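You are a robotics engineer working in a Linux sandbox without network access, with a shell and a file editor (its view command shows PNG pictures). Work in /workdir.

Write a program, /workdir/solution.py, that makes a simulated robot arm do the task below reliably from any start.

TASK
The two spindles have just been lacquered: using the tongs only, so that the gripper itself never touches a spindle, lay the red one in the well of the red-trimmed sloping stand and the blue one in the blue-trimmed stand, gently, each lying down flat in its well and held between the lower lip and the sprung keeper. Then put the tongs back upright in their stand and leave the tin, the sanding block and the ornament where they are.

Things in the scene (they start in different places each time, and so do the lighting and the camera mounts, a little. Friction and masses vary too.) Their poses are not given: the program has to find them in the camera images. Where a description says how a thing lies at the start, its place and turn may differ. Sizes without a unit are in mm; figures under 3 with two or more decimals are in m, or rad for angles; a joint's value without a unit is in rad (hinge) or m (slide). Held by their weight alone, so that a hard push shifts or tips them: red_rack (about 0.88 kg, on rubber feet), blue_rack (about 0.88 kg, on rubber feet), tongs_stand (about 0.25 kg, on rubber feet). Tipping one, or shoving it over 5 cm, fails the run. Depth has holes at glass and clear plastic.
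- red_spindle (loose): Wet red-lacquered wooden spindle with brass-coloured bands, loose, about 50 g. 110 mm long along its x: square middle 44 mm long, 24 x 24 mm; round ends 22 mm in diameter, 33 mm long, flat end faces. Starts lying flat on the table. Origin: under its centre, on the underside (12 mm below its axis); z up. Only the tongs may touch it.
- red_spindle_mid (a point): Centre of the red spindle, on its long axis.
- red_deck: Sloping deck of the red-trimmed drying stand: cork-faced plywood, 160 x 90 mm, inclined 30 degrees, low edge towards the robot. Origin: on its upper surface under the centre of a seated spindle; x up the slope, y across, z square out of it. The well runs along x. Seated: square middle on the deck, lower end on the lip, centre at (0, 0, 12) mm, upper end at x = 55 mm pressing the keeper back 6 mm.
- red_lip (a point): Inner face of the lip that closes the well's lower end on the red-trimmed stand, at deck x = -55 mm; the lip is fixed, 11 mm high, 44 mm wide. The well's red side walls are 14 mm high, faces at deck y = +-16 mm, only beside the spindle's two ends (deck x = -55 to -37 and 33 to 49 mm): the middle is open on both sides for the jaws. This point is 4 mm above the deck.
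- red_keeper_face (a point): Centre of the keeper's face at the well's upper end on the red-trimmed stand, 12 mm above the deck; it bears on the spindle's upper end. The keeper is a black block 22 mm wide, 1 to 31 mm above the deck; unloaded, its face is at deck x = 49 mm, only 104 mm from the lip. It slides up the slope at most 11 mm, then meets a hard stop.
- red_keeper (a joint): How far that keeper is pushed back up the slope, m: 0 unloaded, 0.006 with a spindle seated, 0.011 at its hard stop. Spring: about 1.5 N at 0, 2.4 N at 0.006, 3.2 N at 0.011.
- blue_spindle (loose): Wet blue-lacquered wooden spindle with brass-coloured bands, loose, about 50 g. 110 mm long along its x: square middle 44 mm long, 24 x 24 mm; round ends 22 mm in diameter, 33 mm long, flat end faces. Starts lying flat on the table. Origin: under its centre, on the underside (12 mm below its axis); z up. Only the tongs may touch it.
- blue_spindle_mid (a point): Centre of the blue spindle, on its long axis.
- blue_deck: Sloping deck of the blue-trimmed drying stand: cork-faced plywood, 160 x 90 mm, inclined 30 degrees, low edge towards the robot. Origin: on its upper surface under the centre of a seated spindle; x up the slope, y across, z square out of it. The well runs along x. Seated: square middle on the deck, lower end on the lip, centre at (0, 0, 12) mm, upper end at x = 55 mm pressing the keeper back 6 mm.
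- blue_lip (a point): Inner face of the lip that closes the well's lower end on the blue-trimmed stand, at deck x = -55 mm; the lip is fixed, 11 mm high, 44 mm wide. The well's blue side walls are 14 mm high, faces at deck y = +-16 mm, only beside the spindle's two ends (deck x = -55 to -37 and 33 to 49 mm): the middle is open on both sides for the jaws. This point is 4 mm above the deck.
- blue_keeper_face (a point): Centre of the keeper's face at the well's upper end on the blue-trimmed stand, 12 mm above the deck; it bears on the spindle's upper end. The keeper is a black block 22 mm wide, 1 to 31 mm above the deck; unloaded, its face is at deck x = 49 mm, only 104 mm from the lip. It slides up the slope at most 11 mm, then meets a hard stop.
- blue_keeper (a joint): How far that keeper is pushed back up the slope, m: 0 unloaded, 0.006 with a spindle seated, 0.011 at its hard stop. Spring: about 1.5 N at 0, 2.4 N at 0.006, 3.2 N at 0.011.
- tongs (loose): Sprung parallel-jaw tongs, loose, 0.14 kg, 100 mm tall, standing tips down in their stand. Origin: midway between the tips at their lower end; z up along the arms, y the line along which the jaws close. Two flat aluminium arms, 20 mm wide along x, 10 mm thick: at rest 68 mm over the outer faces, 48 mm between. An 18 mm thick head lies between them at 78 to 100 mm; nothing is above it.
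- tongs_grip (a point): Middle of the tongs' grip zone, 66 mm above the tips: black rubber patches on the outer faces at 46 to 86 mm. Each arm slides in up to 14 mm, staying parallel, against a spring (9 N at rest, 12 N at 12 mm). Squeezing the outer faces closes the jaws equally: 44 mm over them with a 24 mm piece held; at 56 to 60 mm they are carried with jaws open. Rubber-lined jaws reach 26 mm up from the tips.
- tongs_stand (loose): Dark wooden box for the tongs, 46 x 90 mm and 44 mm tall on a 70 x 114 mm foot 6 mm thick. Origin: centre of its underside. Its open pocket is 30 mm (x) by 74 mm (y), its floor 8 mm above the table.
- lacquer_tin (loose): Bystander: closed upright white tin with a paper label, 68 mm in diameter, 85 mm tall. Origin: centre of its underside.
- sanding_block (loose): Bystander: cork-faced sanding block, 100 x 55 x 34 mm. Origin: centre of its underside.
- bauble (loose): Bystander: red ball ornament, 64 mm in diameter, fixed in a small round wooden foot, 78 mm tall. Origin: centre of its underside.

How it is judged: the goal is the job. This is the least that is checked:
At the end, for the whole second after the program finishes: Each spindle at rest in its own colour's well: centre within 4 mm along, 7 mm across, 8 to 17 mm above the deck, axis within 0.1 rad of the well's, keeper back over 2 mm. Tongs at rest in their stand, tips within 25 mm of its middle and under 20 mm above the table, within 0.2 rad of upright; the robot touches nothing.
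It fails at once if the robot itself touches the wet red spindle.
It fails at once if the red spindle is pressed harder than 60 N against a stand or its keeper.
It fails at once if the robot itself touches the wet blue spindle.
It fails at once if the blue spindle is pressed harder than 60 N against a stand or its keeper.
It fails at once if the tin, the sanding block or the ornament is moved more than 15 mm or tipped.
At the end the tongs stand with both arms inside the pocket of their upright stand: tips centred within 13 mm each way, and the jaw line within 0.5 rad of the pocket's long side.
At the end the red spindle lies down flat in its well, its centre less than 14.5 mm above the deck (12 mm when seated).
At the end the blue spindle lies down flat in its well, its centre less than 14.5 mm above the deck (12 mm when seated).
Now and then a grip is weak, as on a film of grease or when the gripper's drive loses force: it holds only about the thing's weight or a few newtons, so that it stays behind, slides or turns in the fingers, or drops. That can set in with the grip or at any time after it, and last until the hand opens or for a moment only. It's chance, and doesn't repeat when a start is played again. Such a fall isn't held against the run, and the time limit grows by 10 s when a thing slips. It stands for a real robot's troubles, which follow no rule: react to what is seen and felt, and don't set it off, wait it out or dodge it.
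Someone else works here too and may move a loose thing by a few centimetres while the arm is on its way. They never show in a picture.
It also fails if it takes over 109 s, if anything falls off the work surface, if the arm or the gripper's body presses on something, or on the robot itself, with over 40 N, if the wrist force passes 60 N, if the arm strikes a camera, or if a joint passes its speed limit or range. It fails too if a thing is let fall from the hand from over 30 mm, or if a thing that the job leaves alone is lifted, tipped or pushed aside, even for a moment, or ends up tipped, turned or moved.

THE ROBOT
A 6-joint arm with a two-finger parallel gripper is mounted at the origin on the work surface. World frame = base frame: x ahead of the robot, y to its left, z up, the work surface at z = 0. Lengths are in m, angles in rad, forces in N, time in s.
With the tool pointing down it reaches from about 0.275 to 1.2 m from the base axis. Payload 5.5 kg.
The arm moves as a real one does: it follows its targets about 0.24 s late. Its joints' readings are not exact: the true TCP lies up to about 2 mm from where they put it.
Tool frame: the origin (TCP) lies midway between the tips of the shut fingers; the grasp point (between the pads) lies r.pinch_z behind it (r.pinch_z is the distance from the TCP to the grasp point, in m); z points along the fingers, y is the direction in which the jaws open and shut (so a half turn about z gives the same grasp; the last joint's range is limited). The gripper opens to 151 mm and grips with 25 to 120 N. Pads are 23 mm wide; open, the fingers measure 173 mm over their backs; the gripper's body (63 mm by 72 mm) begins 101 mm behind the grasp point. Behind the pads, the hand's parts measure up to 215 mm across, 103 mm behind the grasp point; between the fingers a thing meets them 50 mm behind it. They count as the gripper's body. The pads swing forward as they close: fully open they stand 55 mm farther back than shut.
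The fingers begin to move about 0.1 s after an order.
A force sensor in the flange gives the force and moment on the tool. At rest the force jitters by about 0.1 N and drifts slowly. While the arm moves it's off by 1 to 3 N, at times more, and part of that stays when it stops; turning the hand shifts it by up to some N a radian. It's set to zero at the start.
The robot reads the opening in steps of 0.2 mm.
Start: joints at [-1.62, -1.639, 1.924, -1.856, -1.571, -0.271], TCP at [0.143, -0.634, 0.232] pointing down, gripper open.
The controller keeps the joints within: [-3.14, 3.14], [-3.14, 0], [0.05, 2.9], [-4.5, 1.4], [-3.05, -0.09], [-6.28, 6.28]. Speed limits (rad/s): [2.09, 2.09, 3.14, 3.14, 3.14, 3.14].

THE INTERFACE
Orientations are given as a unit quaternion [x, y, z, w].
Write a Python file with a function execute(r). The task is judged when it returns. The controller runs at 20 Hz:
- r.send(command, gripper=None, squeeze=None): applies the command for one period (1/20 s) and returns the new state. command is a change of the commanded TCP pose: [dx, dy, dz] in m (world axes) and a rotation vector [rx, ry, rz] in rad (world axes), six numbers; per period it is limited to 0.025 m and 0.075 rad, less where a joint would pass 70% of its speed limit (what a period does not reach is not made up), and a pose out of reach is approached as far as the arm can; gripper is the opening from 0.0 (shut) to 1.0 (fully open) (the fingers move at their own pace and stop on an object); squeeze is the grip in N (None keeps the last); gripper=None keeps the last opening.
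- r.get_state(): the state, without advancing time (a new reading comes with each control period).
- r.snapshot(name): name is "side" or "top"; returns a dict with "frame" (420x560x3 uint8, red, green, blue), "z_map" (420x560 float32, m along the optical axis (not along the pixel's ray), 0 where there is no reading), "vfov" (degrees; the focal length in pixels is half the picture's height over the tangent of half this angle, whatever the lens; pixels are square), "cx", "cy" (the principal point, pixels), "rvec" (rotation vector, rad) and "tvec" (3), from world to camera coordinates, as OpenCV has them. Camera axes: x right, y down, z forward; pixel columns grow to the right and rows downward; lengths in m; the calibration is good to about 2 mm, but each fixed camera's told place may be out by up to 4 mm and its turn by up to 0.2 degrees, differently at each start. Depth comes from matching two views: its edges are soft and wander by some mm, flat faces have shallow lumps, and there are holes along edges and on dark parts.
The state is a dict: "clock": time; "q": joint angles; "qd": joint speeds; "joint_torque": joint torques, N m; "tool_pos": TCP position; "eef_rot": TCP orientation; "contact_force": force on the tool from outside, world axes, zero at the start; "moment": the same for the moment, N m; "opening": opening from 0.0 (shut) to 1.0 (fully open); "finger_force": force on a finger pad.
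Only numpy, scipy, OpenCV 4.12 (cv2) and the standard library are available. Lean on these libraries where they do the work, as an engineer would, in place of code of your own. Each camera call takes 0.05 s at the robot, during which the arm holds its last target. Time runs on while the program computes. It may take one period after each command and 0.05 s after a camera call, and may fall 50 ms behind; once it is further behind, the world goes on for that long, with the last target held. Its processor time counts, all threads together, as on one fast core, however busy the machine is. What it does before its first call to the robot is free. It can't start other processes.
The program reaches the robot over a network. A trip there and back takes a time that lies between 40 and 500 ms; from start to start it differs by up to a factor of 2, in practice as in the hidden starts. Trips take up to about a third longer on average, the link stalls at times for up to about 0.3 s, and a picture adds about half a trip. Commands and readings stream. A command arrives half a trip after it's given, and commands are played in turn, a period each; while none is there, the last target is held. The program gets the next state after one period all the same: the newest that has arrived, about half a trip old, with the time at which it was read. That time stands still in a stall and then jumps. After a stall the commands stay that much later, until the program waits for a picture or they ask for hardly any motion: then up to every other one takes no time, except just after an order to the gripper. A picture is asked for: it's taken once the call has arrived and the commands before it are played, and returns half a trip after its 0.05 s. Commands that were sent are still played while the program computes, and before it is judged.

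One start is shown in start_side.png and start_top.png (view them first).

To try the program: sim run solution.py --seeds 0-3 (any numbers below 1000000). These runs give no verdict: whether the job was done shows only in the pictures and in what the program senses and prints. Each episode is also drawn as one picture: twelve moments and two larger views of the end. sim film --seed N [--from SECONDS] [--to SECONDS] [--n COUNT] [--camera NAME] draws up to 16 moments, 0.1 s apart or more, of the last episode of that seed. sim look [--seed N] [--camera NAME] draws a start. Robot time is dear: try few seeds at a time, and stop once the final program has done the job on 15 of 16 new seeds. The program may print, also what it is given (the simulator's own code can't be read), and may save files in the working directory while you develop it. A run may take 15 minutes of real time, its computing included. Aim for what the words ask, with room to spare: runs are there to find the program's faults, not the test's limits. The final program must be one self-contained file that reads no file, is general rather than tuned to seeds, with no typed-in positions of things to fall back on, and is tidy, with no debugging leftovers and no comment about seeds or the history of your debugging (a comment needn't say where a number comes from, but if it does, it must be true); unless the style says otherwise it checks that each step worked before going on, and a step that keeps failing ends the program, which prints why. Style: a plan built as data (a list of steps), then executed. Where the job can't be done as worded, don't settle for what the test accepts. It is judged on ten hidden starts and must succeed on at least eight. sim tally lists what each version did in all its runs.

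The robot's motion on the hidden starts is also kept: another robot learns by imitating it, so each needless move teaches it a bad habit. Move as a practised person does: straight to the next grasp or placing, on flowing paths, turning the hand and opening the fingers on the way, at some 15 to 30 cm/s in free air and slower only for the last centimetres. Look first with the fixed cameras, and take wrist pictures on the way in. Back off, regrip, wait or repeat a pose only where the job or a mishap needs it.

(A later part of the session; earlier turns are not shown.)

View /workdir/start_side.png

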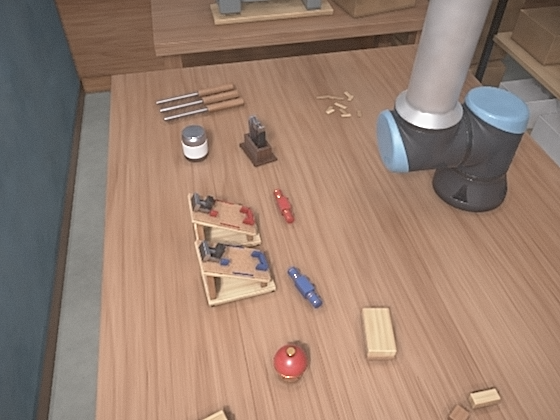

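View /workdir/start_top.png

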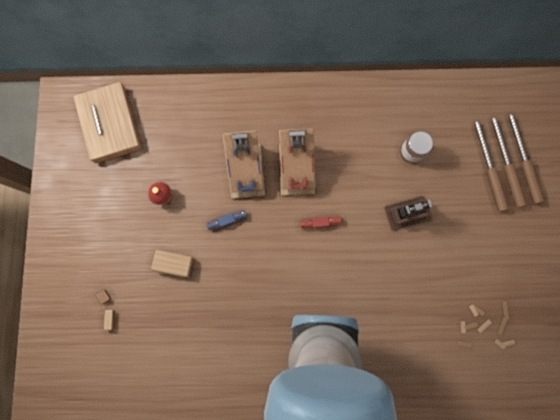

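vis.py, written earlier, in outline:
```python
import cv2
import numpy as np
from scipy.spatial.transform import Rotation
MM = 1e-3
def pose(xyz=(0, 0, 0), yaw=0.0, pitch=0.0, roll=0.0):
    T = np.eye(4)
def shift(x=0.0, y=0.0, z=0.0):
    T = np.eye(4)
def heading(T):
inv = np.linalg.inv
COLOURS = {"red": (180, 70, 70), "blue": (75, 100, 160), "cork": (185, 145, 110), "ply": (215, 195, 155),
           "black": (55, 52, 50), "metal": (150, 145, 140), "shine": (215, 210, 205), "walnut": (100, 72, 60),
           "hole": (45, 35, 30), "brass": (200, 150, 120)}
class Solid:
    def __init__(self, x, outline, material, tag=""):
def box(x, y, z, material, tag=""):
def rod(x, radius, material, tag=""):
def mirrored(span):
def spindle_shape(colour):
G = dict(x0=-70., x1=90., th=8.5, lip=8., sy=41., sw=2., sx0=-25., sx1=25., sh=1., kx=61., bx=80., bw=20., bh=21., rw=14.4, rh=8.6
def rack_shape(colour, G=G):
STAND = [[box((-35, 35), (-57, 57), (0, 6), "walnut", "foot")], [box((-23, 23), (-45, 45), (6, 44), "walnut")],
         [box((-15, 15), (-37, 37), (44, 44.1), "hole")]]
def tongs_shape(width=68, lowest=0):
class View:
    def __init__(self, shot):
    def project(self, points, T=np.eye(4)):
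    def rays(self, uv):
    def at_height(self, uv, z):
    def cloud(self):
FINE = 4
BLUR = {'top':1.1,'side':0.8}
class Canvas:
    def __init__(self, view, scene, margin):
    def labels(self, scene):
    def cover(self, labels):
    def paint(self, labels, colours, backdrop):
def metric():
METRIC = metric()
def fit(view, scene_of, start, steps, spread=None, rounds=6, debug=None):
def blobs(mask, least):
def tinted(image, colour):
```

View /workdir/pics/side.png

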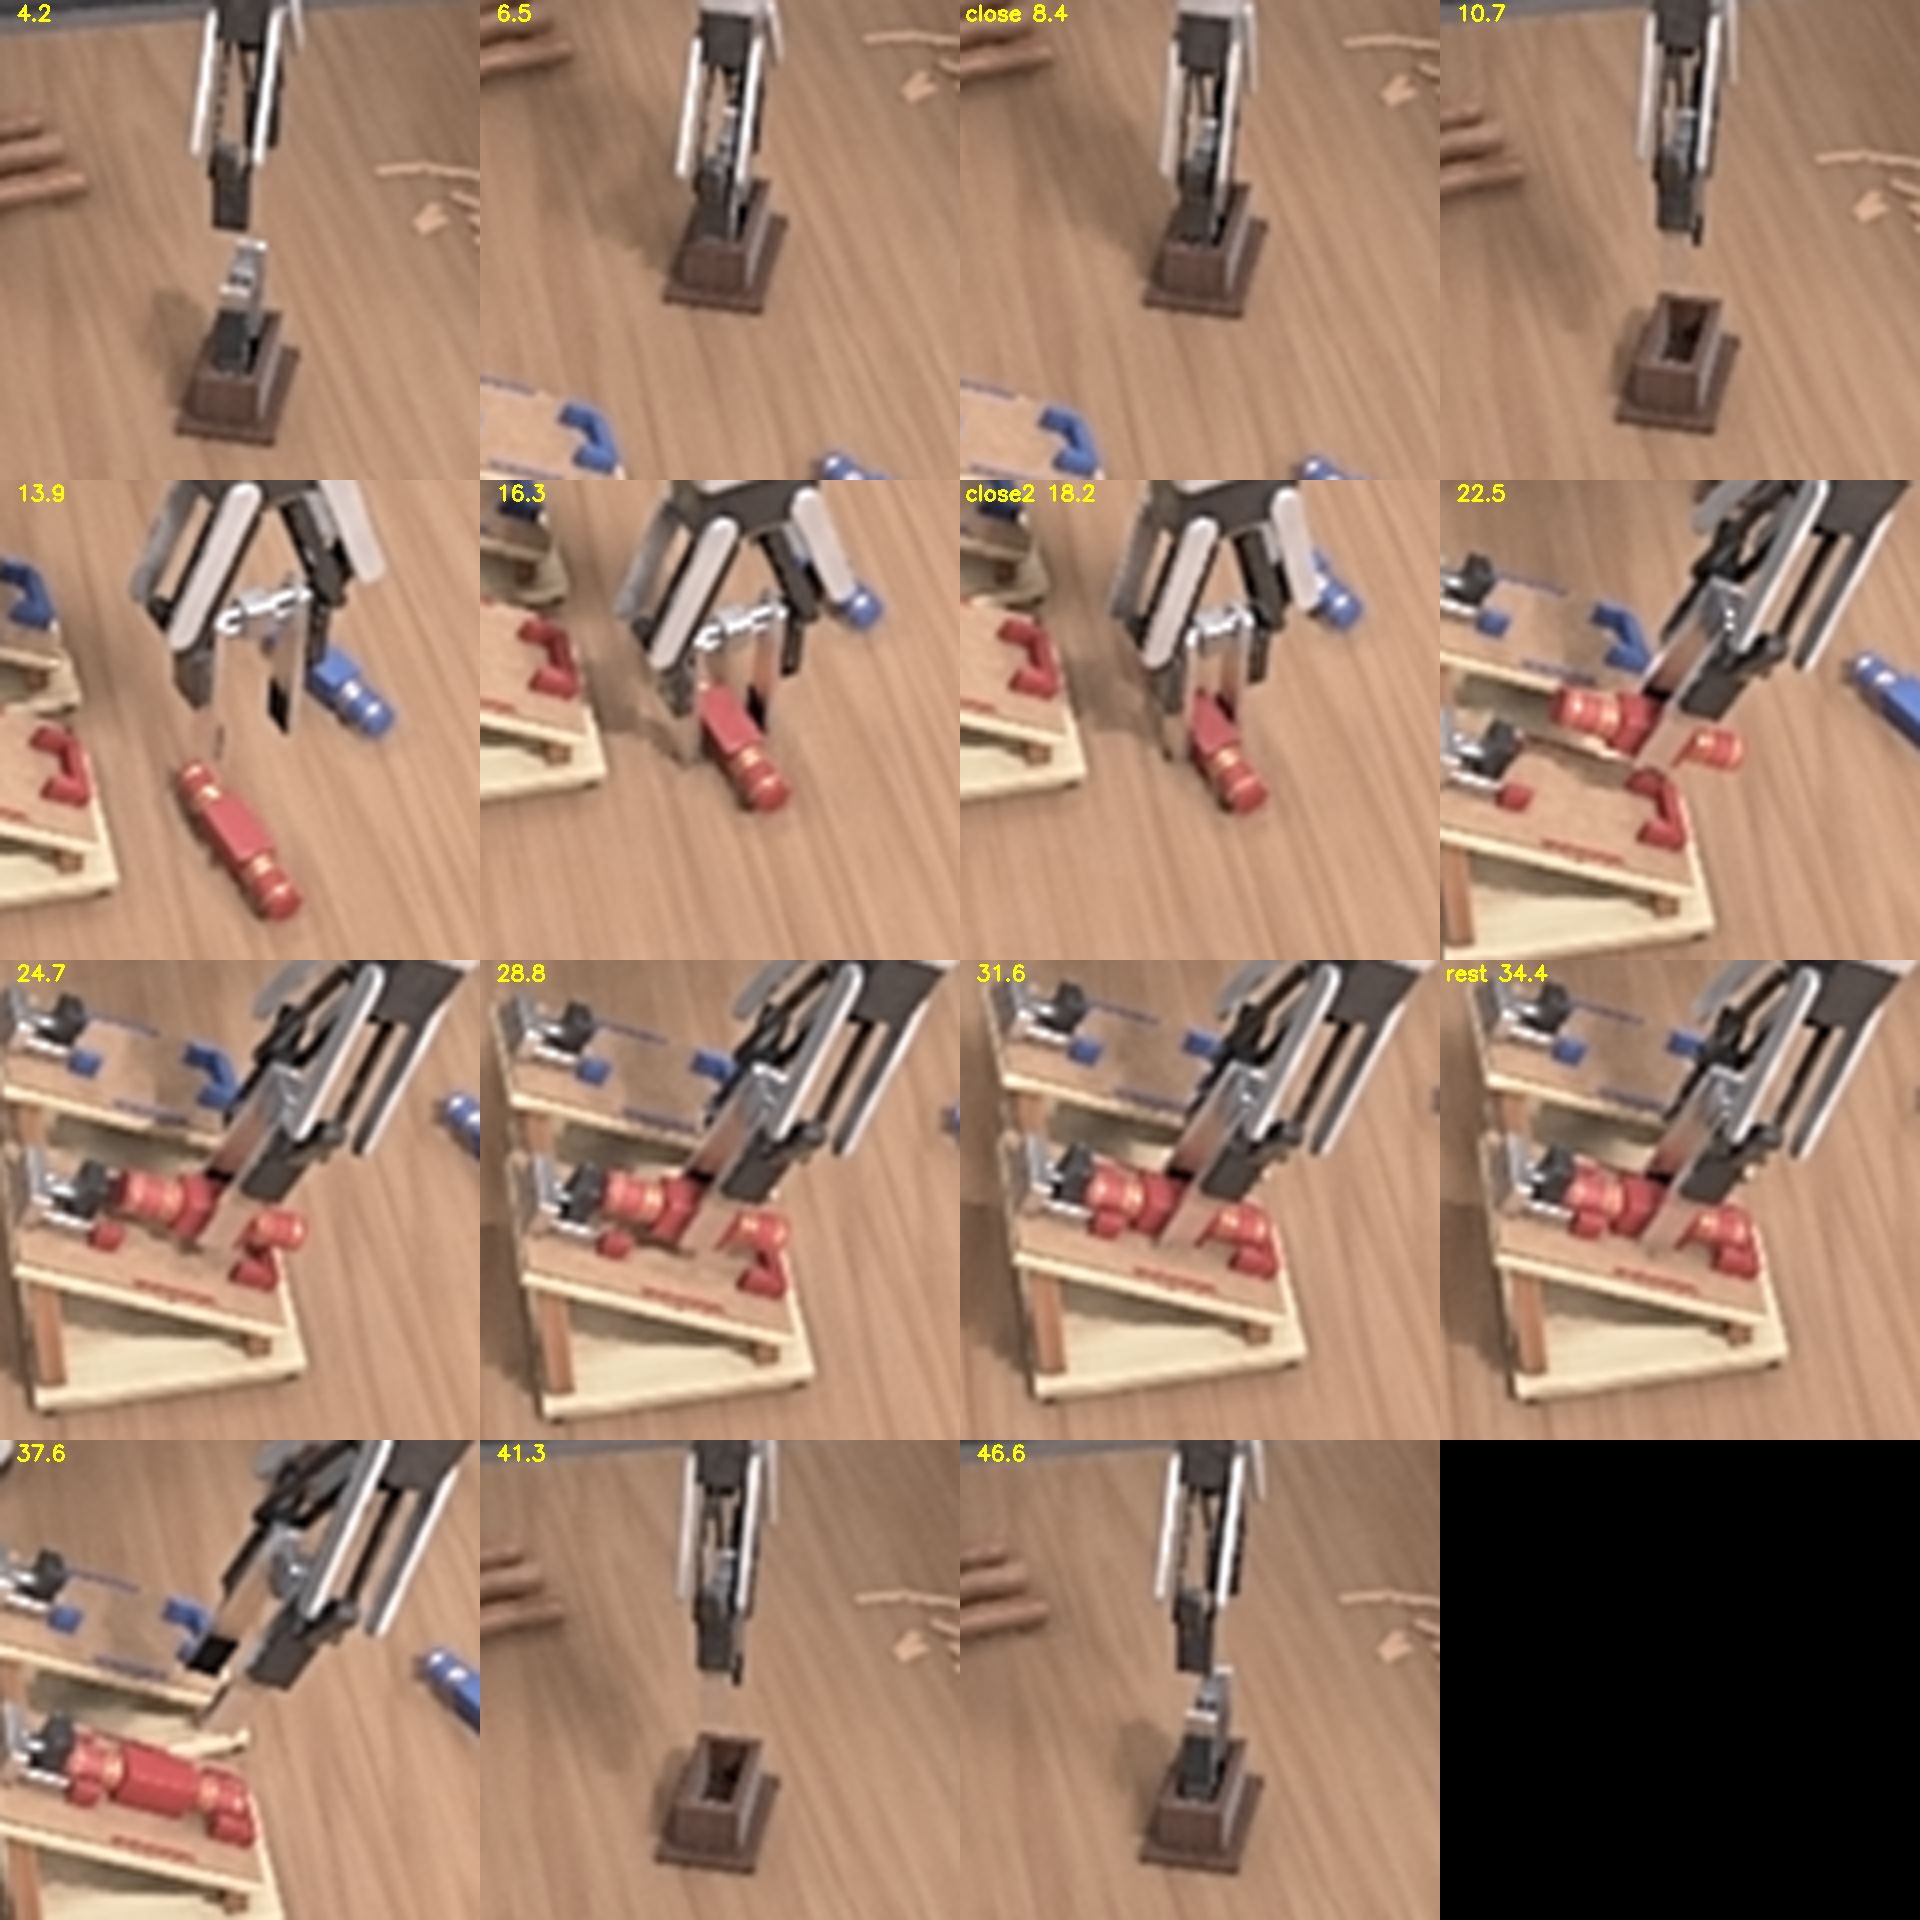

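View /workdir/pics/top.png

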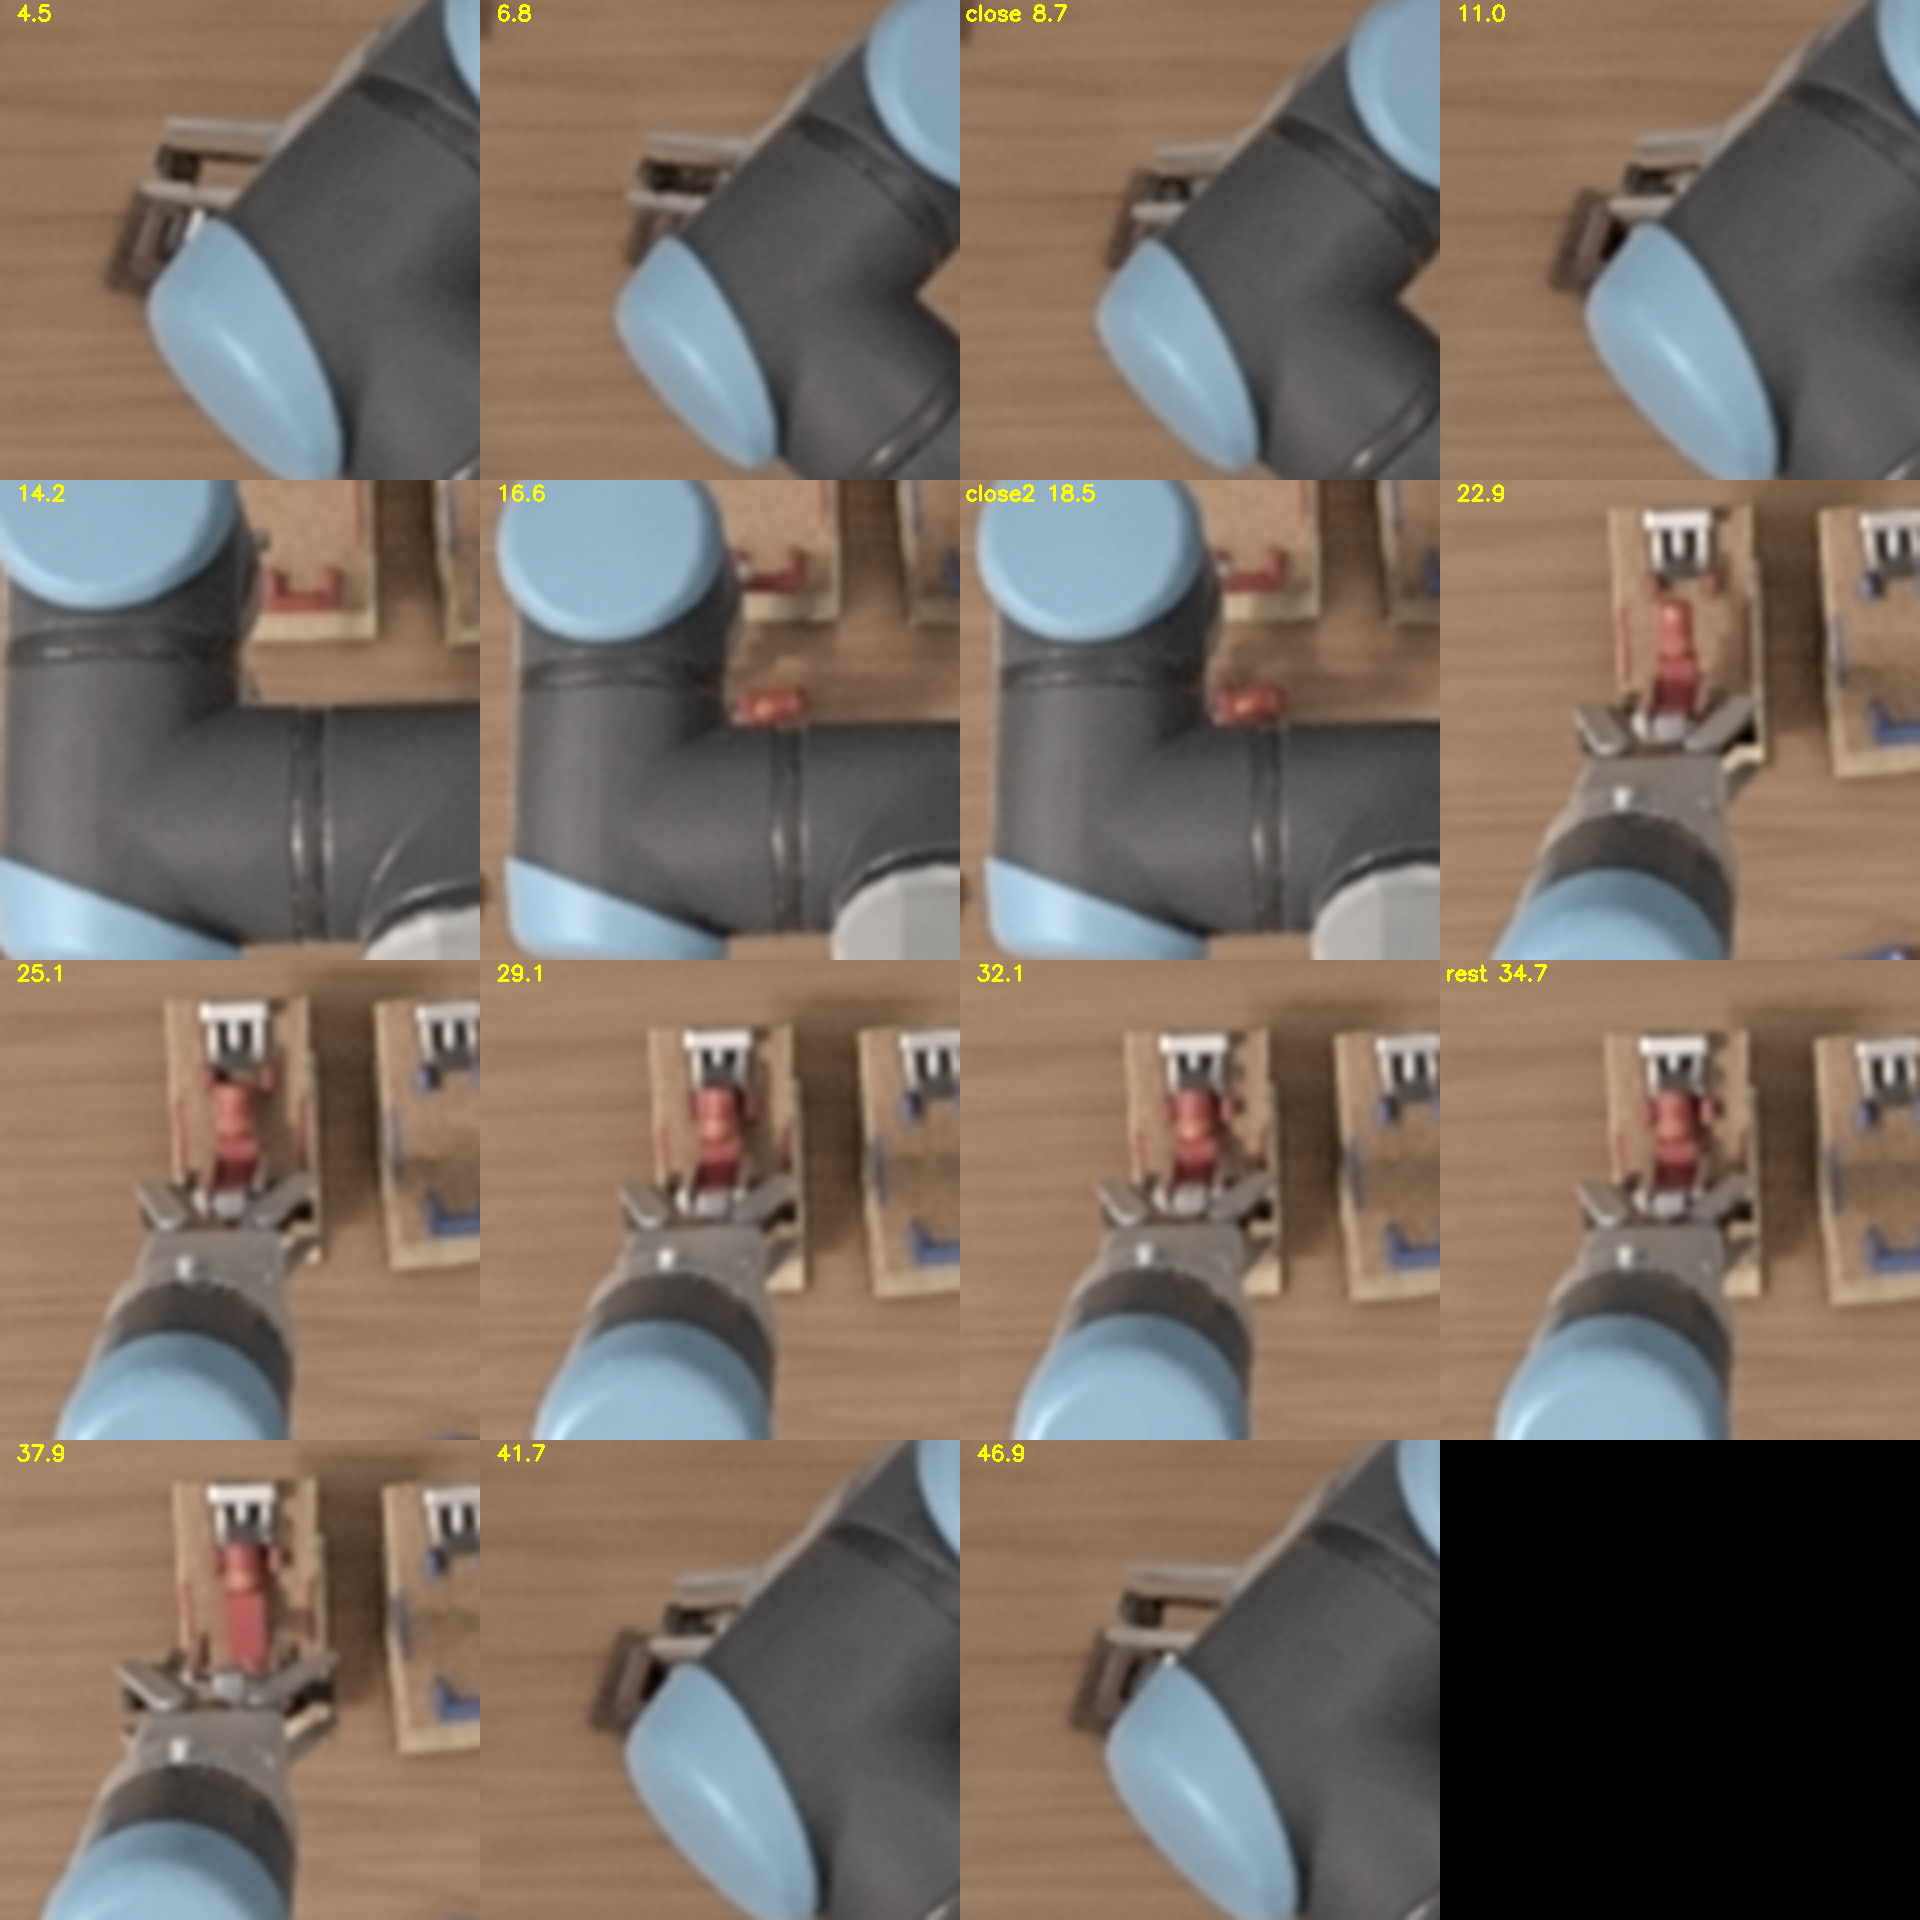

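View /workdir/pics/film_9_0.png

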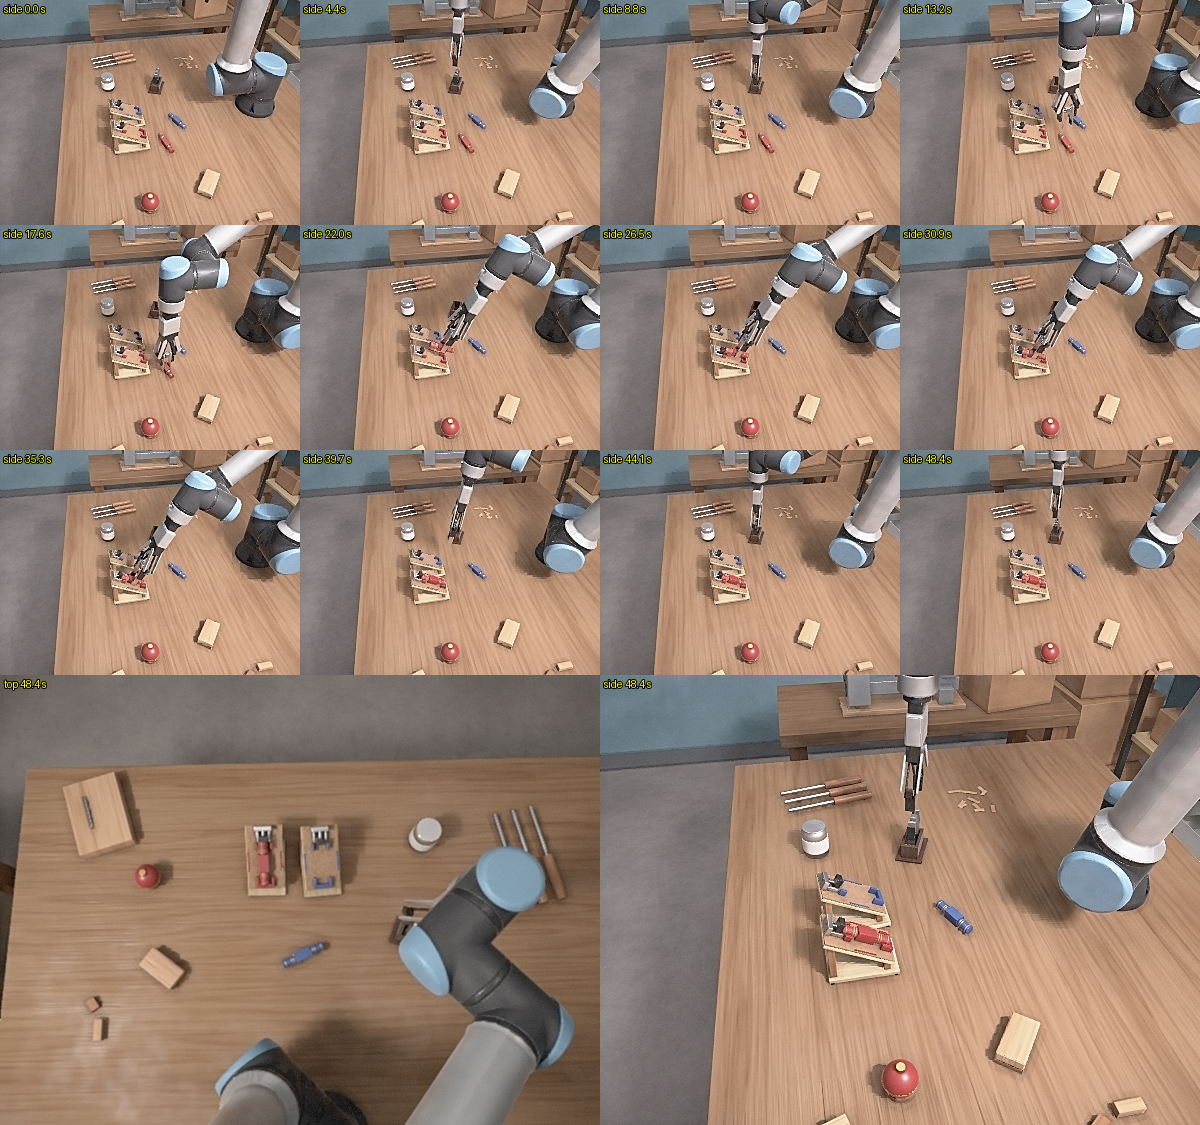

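```bash
cd /workdir; cat > v3.py <<'E'
import pickle,sys,cv2,numpy as np
from vis import *
log,shots=pickle.load(open('data/run_24445_2727.pkl','rb'))
sd=[d for d in shots if d['name']=='side']; ims=[]
for i in (1,4,5,8,13,14):
    d=sd[i]; V=View(d); s=d['state']; H=np.eye(4); H[:3,3]=s['tool_pos']; H[:3,:3]=Rotation.from_quat(s['eef_rot']).as_matrix()@np.diag([1,-1,-1])
    w=s['opening']*150.8; b=80-np.sqrt(6400-w*w/4)
    u,v=V.project(np.array([0,0,.04]),H).astype(int); Z=8
    im=cv2.resize(d['frame'][v-50:v+50,u-40:u+40,::-1],None,fx=Z,fy=Z,interpolation=cv2.INTER_CUBIC)
    for y in mirrored((w/2,w/2+11)):
        S=box((-11.5,11.5),y,(b,b+37),'black'); uv=(V.project(S.verts,H)-[u-40,v-50]+.5)*Z
        for p in uv: cv2.circle(im,tuple(p.astype(int).tolist()),2,(0,255,0),-1)
    ims.append(im)
cv2.imwrite('pics/t.png',np.vstack([np.hstack(ims[:3]),np.hstack(ims[3:])]))
E
python3 v3.py
```

View /workdir/pics/t.png

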